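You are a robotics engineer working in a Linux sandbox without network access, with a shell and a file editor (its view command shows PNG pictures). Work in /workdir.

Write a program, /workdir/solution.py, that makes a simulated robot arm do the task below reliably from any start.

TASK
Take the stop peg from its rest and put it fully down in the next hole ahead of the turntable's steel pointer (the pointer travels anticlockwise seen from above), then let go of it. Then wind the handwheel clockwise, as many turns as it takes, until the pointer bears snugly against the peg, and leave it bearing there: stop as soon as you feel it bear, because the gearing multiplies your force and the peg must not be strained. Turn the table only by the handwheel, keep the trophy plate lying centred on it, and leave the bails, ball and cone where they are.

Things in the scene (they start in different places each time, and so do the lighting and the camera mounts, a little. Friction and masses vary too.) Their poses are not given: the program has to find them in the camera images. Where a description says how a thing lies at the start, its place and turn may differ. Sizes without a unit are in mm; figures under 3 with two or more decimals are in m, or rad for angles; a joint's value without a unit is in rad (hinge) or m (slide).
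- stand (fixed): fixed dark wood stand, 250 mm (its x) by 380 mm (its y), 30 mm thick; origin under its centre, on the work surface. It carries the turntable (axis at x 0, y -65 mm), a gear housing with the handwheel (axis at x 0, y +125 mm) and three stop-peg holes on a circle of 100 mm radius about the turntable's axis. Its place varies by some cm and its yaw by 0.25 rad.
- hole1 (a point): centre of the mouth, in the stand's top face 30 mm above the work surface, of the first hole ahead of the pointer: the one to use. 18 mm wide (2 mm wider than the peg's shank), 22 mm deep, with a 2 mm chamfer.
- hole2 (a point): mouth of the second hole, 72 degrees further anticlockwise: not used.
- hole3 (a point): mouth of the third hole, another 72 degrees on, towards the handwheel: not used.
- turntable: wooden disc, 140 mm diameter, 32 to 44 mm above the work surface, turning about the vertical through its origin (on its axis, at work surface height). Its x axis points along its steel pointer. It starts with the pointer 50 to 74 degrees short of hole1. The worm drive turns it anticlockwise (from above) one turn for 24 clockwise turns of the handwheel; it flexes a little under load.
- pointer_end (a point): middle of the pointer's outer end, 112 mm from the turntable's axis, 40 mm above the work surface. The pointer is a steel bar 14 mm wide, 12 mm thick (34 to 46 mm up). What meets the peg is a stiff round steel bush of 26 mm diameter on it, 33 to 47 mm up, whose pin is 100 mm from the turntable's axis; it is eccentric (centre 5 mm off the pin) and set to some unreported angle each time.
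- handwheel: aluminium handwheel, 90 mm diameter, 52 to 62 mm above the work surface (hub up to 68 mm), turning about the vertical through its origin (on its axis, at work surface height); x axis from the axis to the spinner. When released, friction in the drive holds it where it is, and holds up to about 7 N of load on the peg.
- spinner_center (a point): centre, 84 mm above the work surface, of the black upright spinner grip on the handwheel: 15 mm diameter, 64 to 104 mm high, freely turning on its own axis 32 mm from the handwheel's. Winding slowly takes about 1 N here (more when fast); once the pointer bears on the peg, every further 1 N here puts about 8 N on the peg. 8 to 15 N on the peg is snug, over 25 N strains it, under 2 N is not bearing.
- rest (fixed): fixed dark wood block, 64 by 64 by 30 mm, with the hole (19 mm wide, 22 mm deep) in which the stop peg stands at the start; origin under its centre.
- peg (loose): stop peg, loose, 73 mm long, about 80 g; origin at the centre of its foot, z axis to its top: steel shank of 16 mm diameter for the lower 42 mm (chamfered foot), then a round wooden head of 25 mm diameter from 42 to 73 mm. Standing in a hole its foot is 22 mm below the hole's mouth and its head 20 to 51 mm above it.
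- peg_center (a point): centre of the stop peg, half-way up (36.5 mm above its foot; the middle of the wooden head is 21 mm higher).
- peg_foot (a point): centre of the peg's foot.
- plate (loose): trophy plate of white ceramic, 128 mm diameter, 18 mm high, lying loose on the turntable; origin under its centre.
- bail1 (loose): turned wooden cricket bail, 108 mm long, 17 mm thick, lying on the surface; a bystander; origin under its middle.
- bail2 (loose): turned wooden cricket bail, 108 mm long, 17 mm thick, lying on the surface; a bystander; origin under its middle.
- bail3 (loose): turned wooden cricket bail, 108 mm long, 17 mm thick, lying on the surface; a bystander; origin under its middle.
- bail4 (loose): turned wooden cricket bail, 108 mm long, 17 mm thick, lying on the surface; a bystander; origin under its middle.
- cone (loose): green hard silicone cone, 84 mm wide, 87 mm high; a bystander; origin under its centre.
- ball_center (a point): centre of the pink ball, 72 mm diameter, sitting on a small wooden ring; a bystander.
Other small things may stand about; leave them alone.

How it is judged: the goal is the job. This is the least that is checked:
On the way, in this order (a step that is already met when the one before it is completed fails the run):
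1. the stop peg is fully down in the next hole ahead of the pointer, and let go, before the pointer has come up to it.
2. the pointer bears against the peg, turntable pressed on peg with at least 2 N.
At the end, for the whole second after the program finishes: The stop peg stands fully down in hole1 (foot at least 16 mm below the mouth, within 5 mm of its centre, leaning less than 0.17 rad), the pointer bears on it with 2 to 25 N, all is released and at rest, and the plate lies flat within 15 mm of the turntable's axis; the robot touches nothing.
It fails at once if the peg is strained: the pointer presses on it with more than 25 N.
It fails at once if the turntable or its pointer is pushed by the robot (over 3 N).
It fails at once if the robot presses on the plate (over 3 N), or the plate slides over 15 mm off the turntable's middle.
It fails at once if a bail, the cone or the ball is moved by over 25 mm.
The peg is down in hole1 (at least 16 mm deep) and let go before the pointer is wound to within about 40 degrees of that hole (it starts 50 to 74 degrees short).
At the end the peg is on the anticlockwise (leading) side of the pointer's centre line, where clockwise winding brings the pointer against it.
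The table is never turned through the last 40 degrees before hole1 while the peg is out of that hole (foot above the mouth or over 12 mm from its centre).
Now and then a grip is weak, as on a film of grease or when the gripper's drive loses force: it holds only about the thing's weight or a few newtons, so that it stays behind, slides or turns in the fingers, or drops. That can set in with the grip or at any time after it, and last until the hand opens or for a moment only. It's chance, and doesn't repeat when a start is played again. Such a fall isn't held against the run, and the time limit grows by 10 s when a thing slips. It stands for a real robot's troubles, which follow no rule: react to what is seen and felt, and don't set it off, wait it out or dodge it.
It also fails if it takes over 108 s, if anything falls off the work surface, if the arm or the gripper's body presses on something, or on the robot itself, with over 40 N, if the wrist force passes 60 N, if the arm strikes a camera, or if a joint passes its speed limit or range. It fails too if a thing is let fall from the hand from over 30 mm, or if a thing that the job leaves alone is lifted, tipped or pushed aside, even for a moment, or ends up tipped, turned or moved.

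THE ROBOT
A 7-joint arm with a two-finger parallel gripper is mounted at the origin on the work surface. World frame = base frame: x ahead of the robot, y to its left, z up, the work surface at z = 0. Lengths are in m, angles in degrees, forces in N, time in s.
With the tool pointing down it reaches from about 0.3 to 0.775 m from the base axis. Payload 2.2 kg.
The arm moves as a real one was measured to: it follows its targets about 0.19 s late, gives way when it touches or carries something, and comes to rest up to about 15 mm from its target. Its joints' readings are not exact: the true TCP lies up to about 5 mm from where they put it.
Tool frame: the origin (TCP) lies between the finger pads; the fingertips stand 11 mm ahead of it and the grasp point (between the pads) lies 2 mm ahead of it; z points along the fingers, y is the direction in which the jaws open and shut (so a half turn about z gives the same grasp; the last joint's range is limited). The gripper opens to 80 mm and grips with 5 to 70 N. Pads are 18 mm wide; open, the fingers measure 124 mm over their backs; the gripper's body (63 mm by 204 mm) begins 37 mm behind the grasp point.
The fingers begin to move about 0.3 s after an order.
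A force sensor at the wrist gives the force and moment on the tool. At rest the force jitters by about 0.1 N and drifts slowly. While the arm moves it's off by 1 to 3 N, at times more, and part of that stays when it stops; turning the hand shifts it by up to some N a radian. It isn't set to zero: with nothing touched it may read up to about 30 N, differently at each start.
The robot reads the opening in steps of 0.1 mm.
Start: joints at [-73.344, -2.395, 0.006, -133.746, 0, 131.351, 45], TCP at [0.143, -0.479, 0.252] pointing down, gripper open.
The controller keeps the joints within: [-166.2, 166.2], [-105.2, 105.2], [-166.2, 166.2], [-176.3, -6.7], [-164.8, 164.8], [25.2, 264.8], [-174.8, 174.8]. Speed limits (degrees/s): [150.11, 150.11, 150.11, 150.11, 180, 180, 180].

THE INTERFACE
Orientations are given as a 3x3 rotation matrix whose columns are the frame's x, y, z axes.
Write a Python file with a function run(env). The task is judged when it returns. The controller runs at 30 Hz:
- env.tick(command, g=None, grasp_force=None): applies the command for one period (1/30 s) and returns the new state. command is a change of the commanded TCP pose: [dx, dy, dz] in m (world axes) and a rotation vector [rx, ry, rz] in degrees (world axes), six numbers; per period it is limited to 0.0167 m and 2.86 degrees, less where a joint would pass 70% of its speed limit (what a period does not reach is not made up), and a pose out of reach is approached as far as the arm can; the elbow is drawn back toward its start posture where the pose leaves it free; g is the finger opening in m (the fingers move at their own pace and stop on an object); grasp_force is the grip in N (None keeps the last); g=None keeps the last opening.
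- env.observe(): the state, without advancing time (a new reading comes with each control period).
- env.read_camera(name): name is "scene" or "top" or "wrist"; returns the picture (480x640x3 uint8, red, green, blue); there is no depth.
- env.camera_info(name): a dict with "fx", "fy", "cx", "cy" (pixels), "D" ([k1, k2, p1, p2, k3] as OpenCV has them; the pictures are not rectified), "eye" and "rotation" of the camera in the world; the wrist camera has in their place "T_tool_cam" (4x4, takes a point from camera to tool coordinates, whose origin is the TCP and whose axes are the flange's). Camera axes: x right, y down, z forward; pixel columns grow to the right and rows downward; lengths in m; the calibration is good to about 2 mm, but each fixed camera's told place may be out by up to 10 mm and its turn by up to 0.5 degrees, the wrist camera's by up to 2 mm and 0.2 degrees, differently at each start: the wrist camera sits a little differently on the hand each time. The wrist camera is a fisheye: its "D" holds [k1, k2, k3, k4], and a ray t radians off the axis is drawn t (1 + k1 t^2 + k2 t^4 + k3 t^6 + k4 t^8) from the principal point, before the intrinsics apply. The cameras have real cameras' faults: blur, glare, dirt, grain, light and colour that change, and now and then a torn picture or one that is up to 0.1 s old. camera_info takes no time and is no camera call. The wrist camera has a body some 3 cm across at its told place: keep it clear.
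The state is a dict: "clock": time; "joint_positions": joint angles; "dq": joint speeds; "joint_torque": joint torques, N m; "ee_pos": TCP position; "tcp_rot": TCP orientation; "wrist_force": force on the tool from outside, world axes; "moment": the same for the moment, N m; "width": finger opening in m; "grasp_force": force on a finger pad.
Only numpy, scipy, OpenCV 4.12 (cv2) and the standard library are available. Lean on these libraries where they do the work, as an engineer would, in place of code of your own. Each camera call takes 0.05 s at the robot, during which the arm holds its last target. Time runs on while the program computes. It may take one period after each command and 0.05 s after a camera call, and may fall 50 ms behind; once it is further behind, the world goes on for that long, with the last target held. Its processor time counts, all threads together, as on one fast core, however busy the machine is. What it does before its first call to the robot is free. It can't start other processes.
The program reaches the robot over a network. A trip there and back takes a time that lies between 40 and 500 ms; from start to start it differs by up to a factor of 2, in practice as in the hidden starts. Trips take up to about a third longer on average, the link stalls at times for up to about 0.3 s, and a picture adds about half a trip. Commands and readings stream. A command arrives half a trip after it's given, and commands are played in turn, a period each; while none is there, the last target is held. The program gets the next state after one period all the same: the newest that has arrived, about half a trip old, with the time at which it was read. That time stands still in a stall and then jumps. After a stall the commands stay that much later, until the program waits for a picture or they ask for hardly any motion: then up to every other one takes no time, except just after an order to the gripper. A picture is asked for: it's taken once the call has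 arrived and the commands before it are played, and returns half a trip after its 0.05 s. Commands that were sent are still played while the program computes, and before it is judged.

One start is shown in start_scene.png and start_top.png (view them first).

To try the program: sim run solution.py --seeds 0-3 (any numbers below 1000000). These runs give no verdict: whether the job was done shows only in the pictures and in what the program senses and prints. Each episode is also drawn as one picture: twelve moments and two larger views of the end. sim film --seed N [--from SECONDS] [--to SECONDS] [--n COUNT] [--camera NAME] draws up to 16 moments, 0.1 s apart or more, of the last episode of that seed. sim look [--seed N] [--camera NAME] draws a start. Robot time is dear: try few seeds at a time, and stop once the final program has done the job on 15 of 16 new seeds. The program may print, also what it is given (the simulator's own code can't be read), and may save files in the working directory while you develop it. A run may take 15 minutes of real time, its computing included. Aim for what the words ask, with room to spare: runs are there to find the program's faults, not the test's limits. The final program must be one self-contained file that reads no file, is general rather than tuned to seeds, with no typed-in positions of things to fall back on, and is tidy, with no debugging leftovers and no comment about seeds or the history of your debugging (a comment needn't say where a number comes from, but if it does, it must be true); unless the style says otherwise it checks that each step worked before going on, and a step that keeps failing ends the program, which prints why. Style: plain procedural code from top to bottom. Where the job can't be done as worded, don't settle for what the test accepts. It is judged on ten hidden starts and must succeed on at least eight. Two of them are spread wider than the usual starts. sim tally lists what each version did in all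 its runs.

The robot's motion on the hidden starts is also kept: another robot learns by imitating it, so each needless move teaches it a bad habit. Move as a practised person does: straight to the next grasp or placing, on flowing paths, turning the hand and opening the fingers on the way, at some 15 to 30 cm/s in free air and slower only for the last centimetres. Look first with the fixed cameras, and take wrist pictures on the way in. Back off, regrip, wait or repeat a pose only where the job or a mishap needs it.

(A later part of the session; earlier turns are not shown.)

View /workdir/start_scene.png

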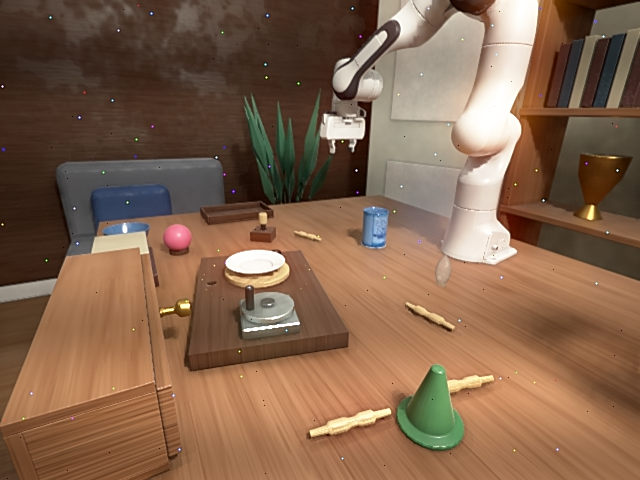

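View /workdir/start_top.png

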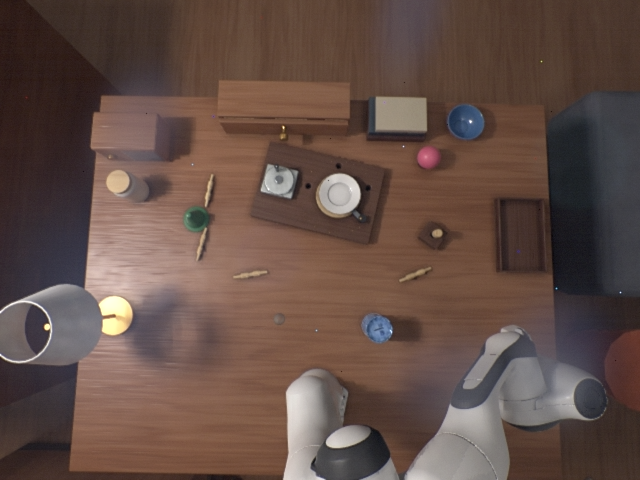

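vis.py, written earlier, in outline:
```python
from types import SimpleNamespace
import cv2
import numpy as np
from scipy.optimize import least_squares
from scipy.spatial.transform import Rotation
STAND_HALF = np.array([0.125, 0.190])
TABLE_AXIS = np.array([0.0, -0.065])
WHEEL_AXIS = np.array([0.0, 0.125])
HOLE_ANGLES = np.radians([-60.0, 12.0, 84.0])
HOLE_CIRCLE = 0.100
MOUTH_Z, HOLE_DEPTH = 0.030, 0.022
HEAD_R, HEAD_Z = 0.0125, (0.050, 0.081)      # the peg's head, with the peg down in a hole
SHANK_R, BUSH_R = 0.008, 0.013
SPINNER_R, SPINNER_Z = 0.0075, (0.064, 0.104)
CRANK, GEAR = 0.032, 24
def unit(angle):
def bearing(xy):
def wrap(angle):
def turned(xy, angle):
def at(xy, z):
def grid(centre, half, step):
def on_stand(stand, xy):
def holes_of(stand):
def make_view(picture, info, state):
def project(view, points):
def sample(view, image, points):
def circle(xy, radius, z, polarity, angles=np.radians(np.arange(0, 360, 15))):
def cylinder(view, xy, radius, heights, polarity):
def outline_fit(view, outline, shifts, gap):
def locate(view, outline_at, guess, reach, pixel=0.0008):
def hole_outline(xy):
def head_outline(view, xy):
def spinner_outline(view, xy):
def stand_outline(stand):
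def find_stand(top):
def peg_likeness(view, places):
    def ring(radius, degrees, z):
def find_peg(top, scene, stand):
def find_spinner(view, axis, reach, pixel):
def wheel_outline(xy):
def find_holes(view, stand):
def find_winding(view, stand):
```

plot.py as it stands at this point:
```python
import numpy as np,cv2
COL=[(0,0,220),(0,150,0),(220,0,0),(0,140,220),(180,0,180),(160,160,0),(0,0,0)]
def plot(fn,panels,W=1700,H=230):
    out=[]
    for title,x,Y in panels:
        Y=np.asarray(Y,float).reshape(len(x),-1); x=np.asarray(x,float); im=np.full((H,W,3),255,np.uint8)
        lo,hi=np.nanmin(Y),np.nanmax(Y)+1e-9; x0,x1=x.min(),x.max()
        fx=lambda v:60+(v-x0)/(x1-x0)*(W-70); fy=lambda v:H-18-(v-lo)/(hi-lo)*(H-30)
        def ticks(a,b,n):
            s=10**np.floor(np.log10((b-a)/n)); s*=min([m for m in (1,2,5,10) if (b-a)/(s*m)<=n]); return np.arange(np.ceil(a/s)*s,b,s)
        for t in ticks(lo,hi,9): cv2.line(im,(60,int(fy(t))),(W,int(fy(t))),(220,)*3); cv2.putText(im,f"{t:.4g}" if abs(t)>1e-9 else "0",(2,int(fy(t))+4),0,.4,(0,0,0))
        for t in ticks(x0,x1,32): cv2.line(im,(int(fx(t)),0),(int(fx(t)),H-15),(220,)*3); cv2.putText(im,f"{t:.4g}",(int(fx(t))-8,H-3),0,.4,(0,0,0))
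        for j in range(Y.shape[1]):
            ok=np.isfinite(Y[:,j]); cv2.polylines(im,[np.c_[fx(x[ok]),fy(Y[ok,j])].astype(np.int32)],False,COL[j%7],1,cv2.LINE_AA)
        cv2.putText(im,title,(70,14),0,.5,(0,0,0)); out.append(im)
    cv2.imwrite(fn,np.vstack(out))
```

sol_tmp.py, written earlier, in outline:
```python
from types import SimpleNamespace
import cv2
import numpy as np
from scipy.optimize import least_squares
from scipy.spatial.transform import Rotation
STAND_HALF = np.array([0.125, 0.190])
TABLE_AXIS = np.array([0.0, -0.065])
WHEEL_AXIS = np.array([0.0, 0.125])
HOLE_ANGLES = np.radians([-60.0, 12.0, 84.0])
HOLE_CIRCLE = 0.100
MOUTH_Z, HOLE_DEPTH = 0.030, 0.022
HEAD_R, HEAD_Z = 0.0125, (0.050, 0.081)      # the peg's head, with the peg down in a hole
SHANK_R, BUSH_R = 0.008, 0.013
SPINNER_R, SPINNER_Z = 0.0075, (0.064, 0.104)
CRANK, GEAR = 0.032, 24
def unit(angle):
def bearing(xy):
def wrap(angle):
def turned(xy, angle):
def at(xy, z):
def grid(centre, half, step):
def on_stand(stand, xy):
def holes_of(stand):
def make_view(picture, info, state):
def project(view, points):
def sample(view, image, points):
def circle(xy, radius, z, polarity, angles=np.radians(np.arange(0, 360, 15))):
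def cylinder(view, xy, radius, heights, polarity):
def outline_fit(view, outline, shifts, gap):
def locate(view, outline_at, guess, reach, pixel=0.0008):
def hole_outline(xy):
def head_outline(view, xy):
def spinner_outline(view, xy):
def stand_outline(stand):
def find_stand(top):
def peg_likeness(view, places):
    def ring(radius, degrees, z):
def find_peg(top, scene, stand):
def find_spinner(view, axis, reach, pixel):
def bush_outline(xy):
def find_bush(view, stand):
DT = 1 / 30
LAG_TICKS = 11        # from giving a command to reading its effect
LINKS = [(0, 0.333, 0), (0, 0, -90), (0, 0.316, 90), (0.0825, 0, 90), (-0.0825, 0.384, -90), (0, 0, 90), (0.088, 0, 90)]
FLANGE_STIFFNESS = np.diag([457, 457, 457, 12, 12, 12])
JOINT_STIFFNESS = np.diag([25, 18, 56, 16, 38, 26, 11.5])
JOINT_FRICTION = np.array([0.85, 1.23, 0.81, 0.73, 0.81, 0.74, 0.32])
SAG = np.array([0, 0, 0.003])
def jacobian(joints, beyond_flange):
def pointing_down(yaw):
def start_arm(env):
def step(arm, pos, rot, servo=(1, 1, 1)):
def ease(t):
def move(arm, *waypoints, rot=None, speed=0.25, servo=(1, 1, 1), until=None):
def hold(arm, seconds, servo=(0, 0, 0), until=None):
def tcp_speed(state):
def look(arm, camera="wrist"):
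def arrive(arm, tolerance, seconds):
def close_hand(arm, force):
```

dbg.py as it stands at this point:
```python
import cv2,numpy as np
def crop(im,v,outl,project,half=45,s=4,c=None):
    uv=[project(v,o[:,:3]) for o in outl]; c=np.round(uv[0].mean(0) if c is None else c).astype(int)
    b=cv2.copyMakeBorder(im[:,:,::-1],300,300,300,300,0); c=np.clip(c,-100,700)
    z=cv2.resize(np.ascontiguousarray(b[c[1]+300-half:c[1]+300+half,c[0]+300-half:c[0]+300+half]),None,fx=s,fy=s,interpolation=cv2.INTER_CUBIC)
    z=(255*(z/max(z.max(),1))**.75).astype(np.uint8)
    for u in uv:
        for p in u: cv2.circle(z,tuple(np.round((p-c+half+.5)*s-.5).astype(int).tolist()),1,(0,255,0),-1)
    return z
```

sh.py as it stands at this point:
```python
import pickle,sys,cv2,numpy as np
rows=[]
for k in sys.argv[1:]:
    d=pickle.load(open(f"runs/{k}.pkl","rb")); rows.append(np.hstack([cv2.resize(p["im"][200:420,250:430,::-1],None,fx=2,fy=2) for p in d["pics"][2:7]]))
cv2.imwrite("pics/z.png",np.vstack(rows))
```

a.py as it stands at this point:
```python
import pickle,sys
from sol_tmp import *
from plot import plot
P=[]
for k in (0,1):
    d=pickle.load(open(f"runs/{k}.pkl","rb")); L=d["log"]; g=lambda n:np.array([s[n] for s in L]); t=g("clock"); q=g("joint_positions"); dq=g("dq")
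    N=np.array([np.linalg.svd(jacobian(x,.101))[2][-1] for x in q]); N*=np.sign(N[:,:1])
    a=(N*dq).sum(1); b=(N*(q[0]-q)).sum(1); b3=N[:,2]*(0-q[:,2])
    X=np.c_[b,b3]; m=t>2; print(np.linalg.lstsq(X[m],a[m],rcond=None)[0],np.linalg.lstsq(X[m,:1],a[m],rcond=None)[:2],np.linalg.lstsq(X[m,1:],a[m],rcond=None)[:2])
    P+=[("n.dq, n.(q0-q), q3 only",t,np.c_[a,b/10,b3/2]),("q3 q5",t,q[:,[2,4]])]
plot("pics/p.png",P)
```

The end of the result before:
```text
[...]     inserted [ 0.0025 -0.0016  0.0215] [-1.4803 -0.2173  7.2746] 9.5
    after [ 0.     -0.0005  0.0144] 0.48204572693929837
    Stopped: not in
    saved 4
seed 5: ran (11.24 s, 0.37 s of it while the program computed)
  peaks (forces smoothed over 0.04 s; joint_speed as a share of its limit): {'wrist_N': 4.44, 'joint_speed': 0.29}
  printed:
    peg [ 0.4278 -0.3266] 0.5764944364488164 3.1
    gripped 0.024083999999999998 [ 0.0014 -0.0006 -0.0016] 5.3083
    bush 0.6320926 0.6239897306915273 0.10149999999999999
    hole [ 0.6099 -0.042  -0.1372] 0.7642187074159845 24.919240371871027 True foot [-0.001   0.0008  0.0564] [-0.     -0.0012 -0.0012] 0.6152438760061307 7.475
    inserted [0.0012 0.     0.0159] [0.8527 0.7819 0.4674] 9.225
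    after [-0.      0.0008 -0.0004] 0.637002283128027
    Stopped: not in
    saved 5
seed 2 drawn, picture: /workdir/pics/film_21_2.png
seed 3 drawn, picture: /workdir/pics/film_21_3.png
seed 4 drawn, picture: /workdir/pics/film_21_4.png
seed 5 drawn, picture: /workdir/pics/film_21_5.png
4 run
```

```bash
cd /workdir; cat > ip.py <<'E'
import pickle,sys
from vis import *
from plot import plot
P=[]
for k in sys.argv[2:]:
    d=pickle.load(open(f"runs/{k}.pkl","rb")); L=d["log"]; M=d["meta"]; g=lambda n:np.array([s[n] for s in L]); t=g("clock"); m=(t<float(sys.argv[1]))&(t>2)
    R=g("tcp_rot")
    P+=[(f"{k} err, z/20",t[m],np.c_[np.clip((g("ee_pos")-np.roll(g("des"),8,0))[m]*1e3,-6,6),np.minimum(g("ee_pos")[m,2]*50,7)]),("F, tilt",t[m],np.c_[(g("wrist_force")-L[0]["wrist_force"])[m],np.degrees(R[m,:2,2])*3])]
plot("pics/p.png",P,H=180)
E
python3 ip.py 12 3 2 4 5; sed -i 's/for p in d\["pics"\]\[2:7\]/for p in (d["pics"]+d["pics"][-1:]*5)[2:7]/' sh.py; python3 sh.py 3 2 4 5
```

View /workdir/pics/p.png

View /workdir/pics/z.png

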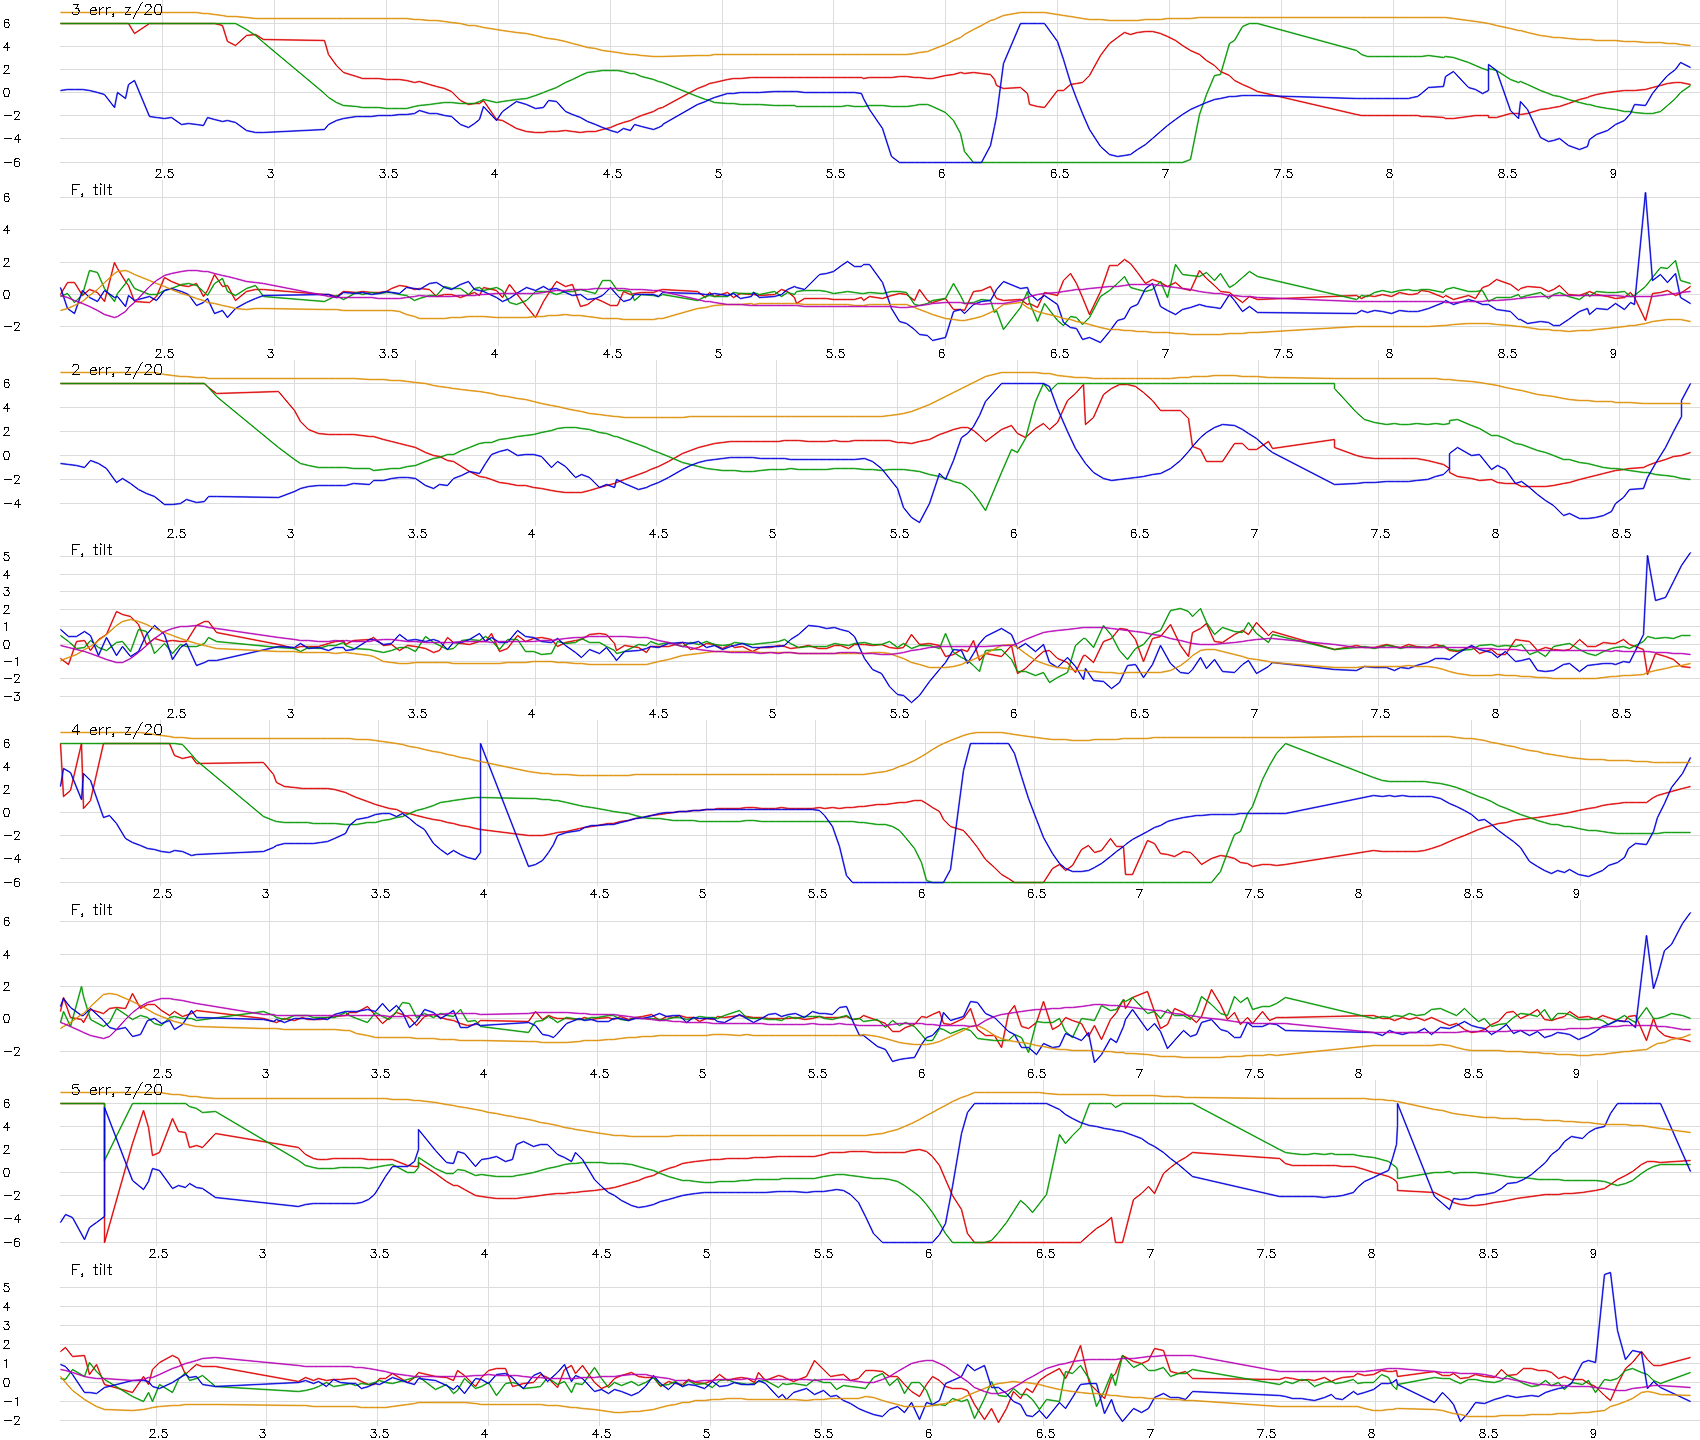

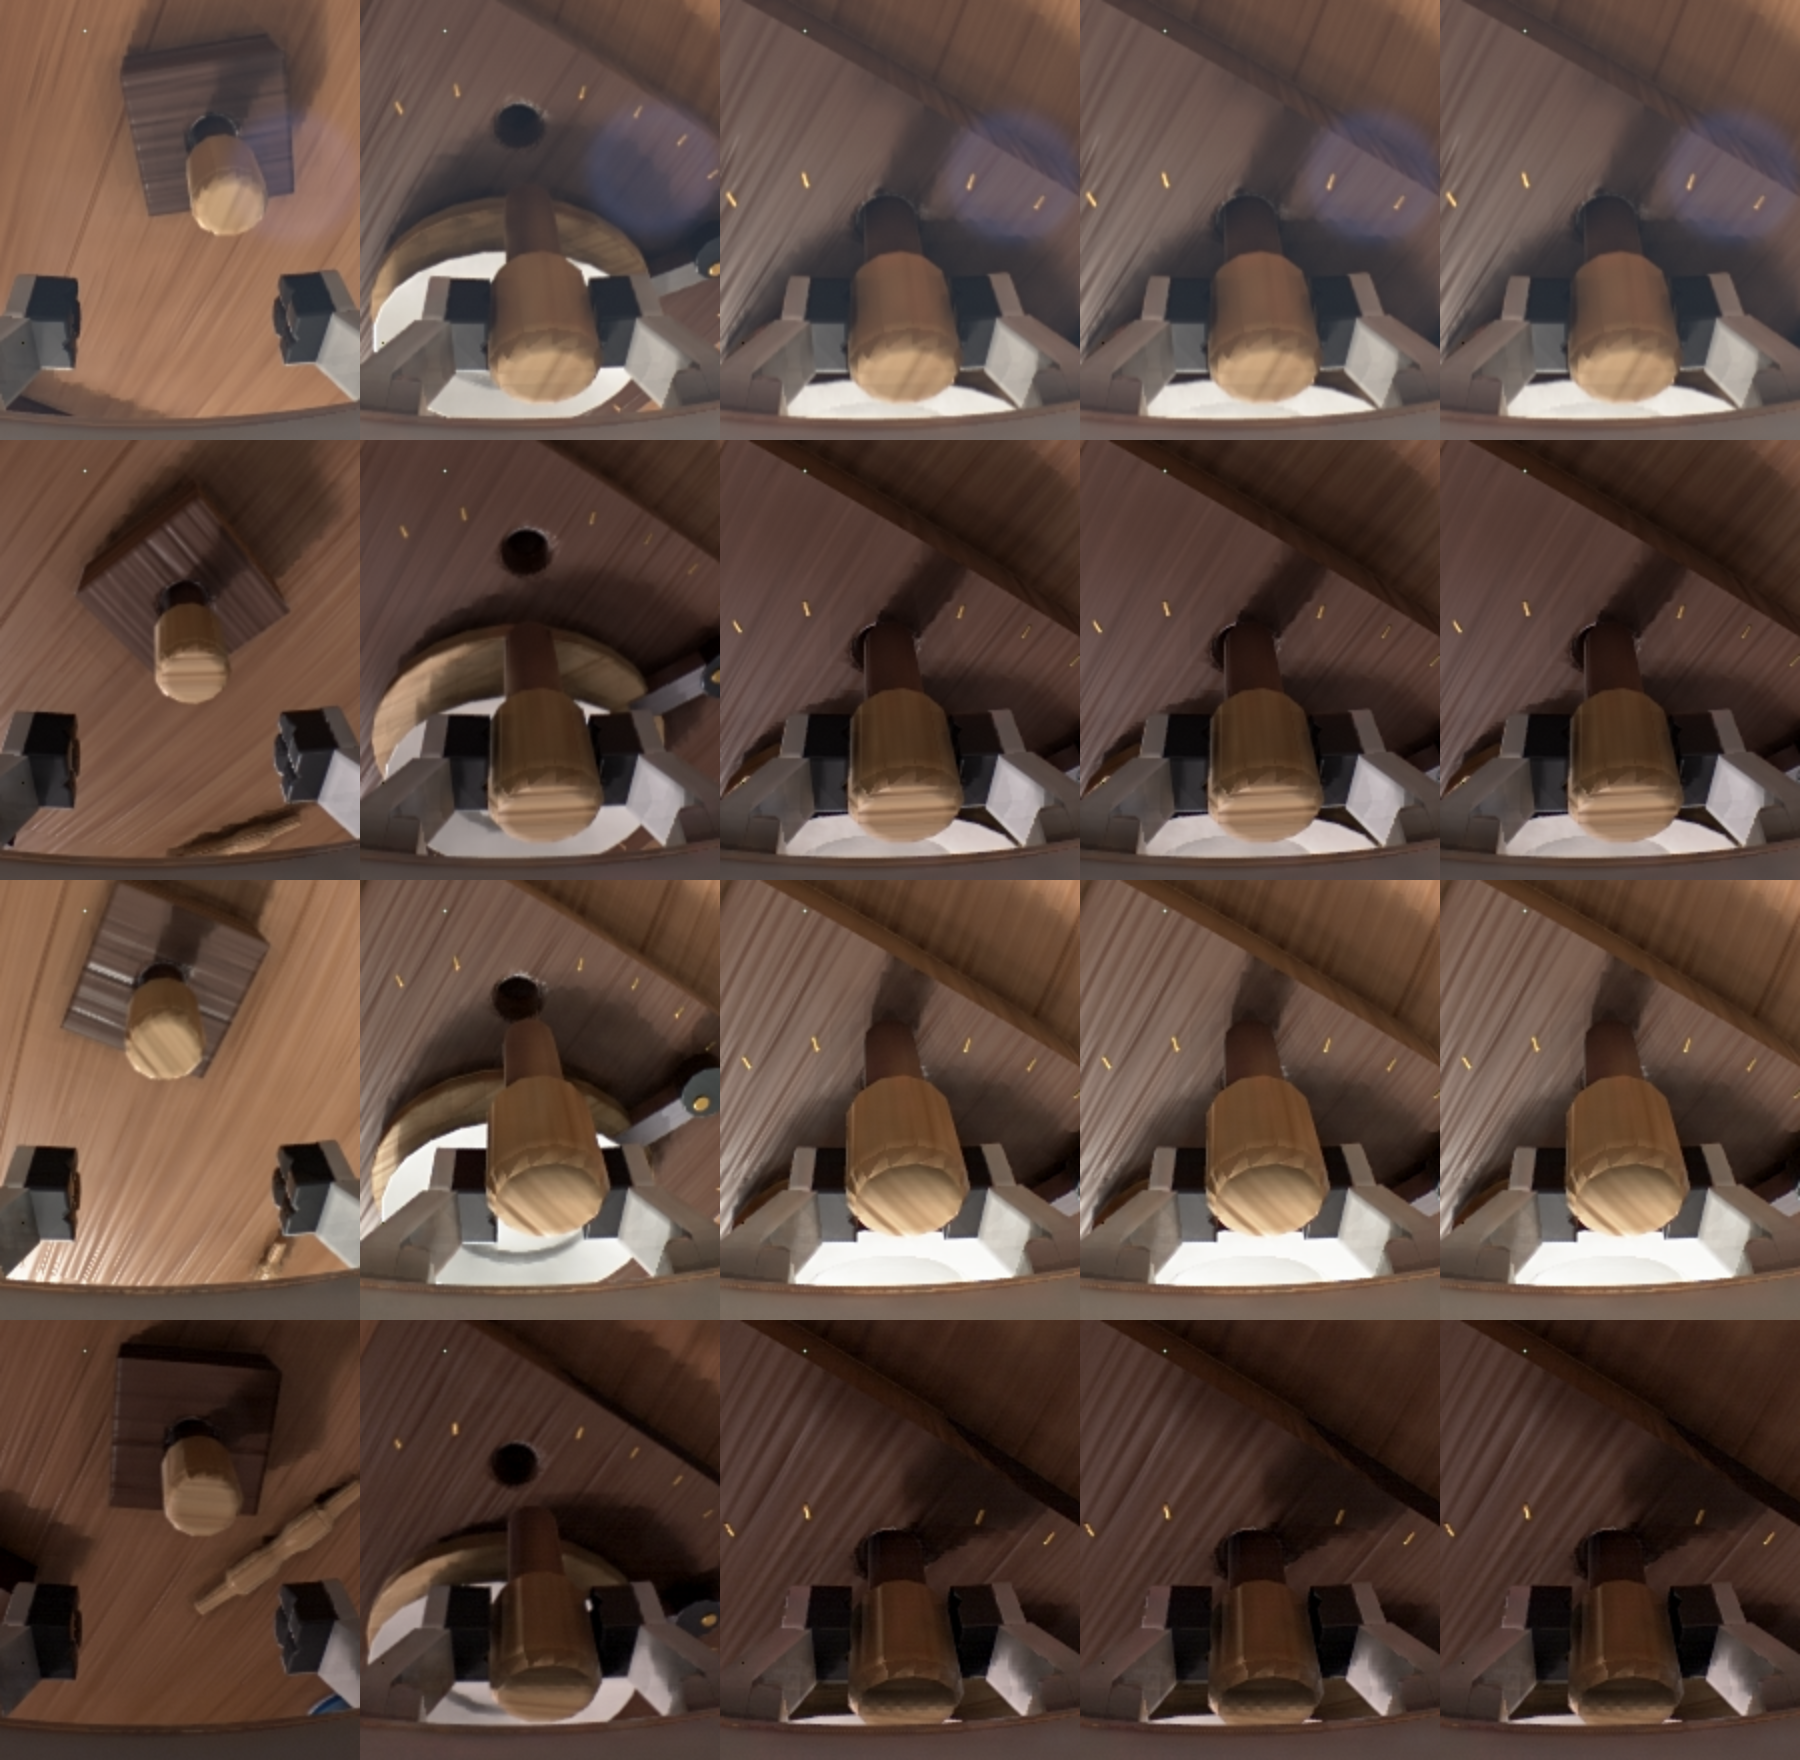

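```bash
cd /workdir; cat vis.py mot.py > sol_tmp.py; cat > a.py <<'E'
import pickle,sys
from sol_tmp import *
from plot import plot
from dbg import crop
from scipy.ndimage import gaussian_filter1d as gf
np.set_printoptions(suppress=True,precision=4,linewidth=200)
T=[];T2=[]
for k in range(6):
    d=pickle.load(open(f"runs/{k}.pkl","rb")); L=d["log"]; g=lambda n:np.array([s[n] for s in L]); t=g("clock")
    p=d["pics"][2]; v=make_view(p["im"],p["info"],p["s"]); xy,f=locate(v,lambda x:head_outline(v,x),L[p["k"]-1]["des"][:2],.028)
    T.append(crop(p["im"],v,[head_outline(v,xy),circle(xy,.0105,.03,0)],project,50,3))
    im=p["im"].astype(float)+10; ch=np.clip(128+400*(np.log(im[...,1])*2-np.log(im[...,0])-np.log(im[...,2])),0,255).astype(np.uint8)
    T2.append(crop(np.dstack([ch]*3),v,[head_outline(v,xy)[::40]],project,50,3))
    print(k,f,[np.linalg.norm(tcp_velocity(p["s"])).round(4) for p in d["pics"][2:]])
    # dynamics on the first move
    n=d["pics"][2]["k"]; q=g("joint_positions")[:n]; dq=g("dq")[:n]; t=t[:n]; tc=np.arange(n)/30; tc=tc+np.median(t-tc)
    V=np.array([tcp_velocity(s) for s in L[:n]]); tu=np.arange(t[0],t[-1],1/120); Vu=np.stack([np.interp(tu,t,V[:,j]) for j in range(3)],1); A=np.stack([np.interp(t,tu,np.gradient(gf(Vu[:,j],4))*120) for j in range(3)],1)
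    fr=np.array([(jacobian(a,.101)@np.linalg.solve(jacobian(a,0).T@FLANGE_STIFFNESS@jacobian(a,0)+JOINT_STIFFNESS,JOINT_FRICTION*np.tanh(b)))[:3] for a,b in zip(q,dq)])
    m=np.linalg.norm(V,axis=1)>.05
    def res(x): return (np.stack([np.interp(t-x[0],tc,g("cmd")[:n,j]) for j in range(3)],1)-g("ee_pos")[:n]-fr-SAG-x[1]*V-x[2]*A)[m].ravel()*1e3
    for tau in (.11,.15):
        r=least_squares(lambda x:res([x[0],tau,x[1]]),[.2,.008]); print("   ",tau,r.x,r.fun.std())
cv2.imwrite("pics/z.png",np.vstack([np.hstack(T),np.hstack(T2)]))
E
python3 a.py
```

View /workdir/pics/z.png

```text
0 0.6909787594205774 [np.float64(0.0062), np.float64(0.0004), np.float64(0.0042), np.float64(0.0003), np.float64(0.0029), np.float64(0.0013), np.float64(0.0004), np.float64(0.0061)]
    0.11 [0.2689 0.0054] 3.052013396795969
    0.15 [0.2282 0.0107] 3.054213421869541
1 0.3932533877604849 [np.float64(0.0092), np.float64(0.0002), np.float64(0.0093), np.float64(0.0005), np.float64(0.0082), np.float64(0.0008), np.float64(0.0006), np.float64(0.01)]
    0.11 [0.2437 0.0072] 2.9259961512349393
    0.15 [0.2028 0.0126] 2.948381736981472
2 0.38790479525544075 [np.float64(0.0193), np.float64(0.0186), np.float64(0.0006)]
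    0.11 [0.2232 0.0045] 3.0974253289942704
    0.15 [0.1821 0.0101] 3.1134675619806544
3 0.4092388932798454 [np.float64(0.0172), np.float64(0.0074), np.float64(0.0028)]
    0.11 [0.2159 0.0021] 3.4407652491677028
    0.15 [0.1754 0.0075] 3.4545567759332783
4 0.289163965305841 [np.float64(0.0162), np.float64(0.0038), np.float64(0.0005)]
    0.11 [0.2495 0.0034] 3.4322702668095175
    0.15 [0.2086 0.0088] 3.4614773170271222
5 0.5764944364488164 [np.float64(0.0112), np.float64(0.0077), np.float64(0.0012)]
    0.11 [0.228 0.005] 2.2572193134784806
    0.15 [0.1876 0.0099] 2.454698043666723
```

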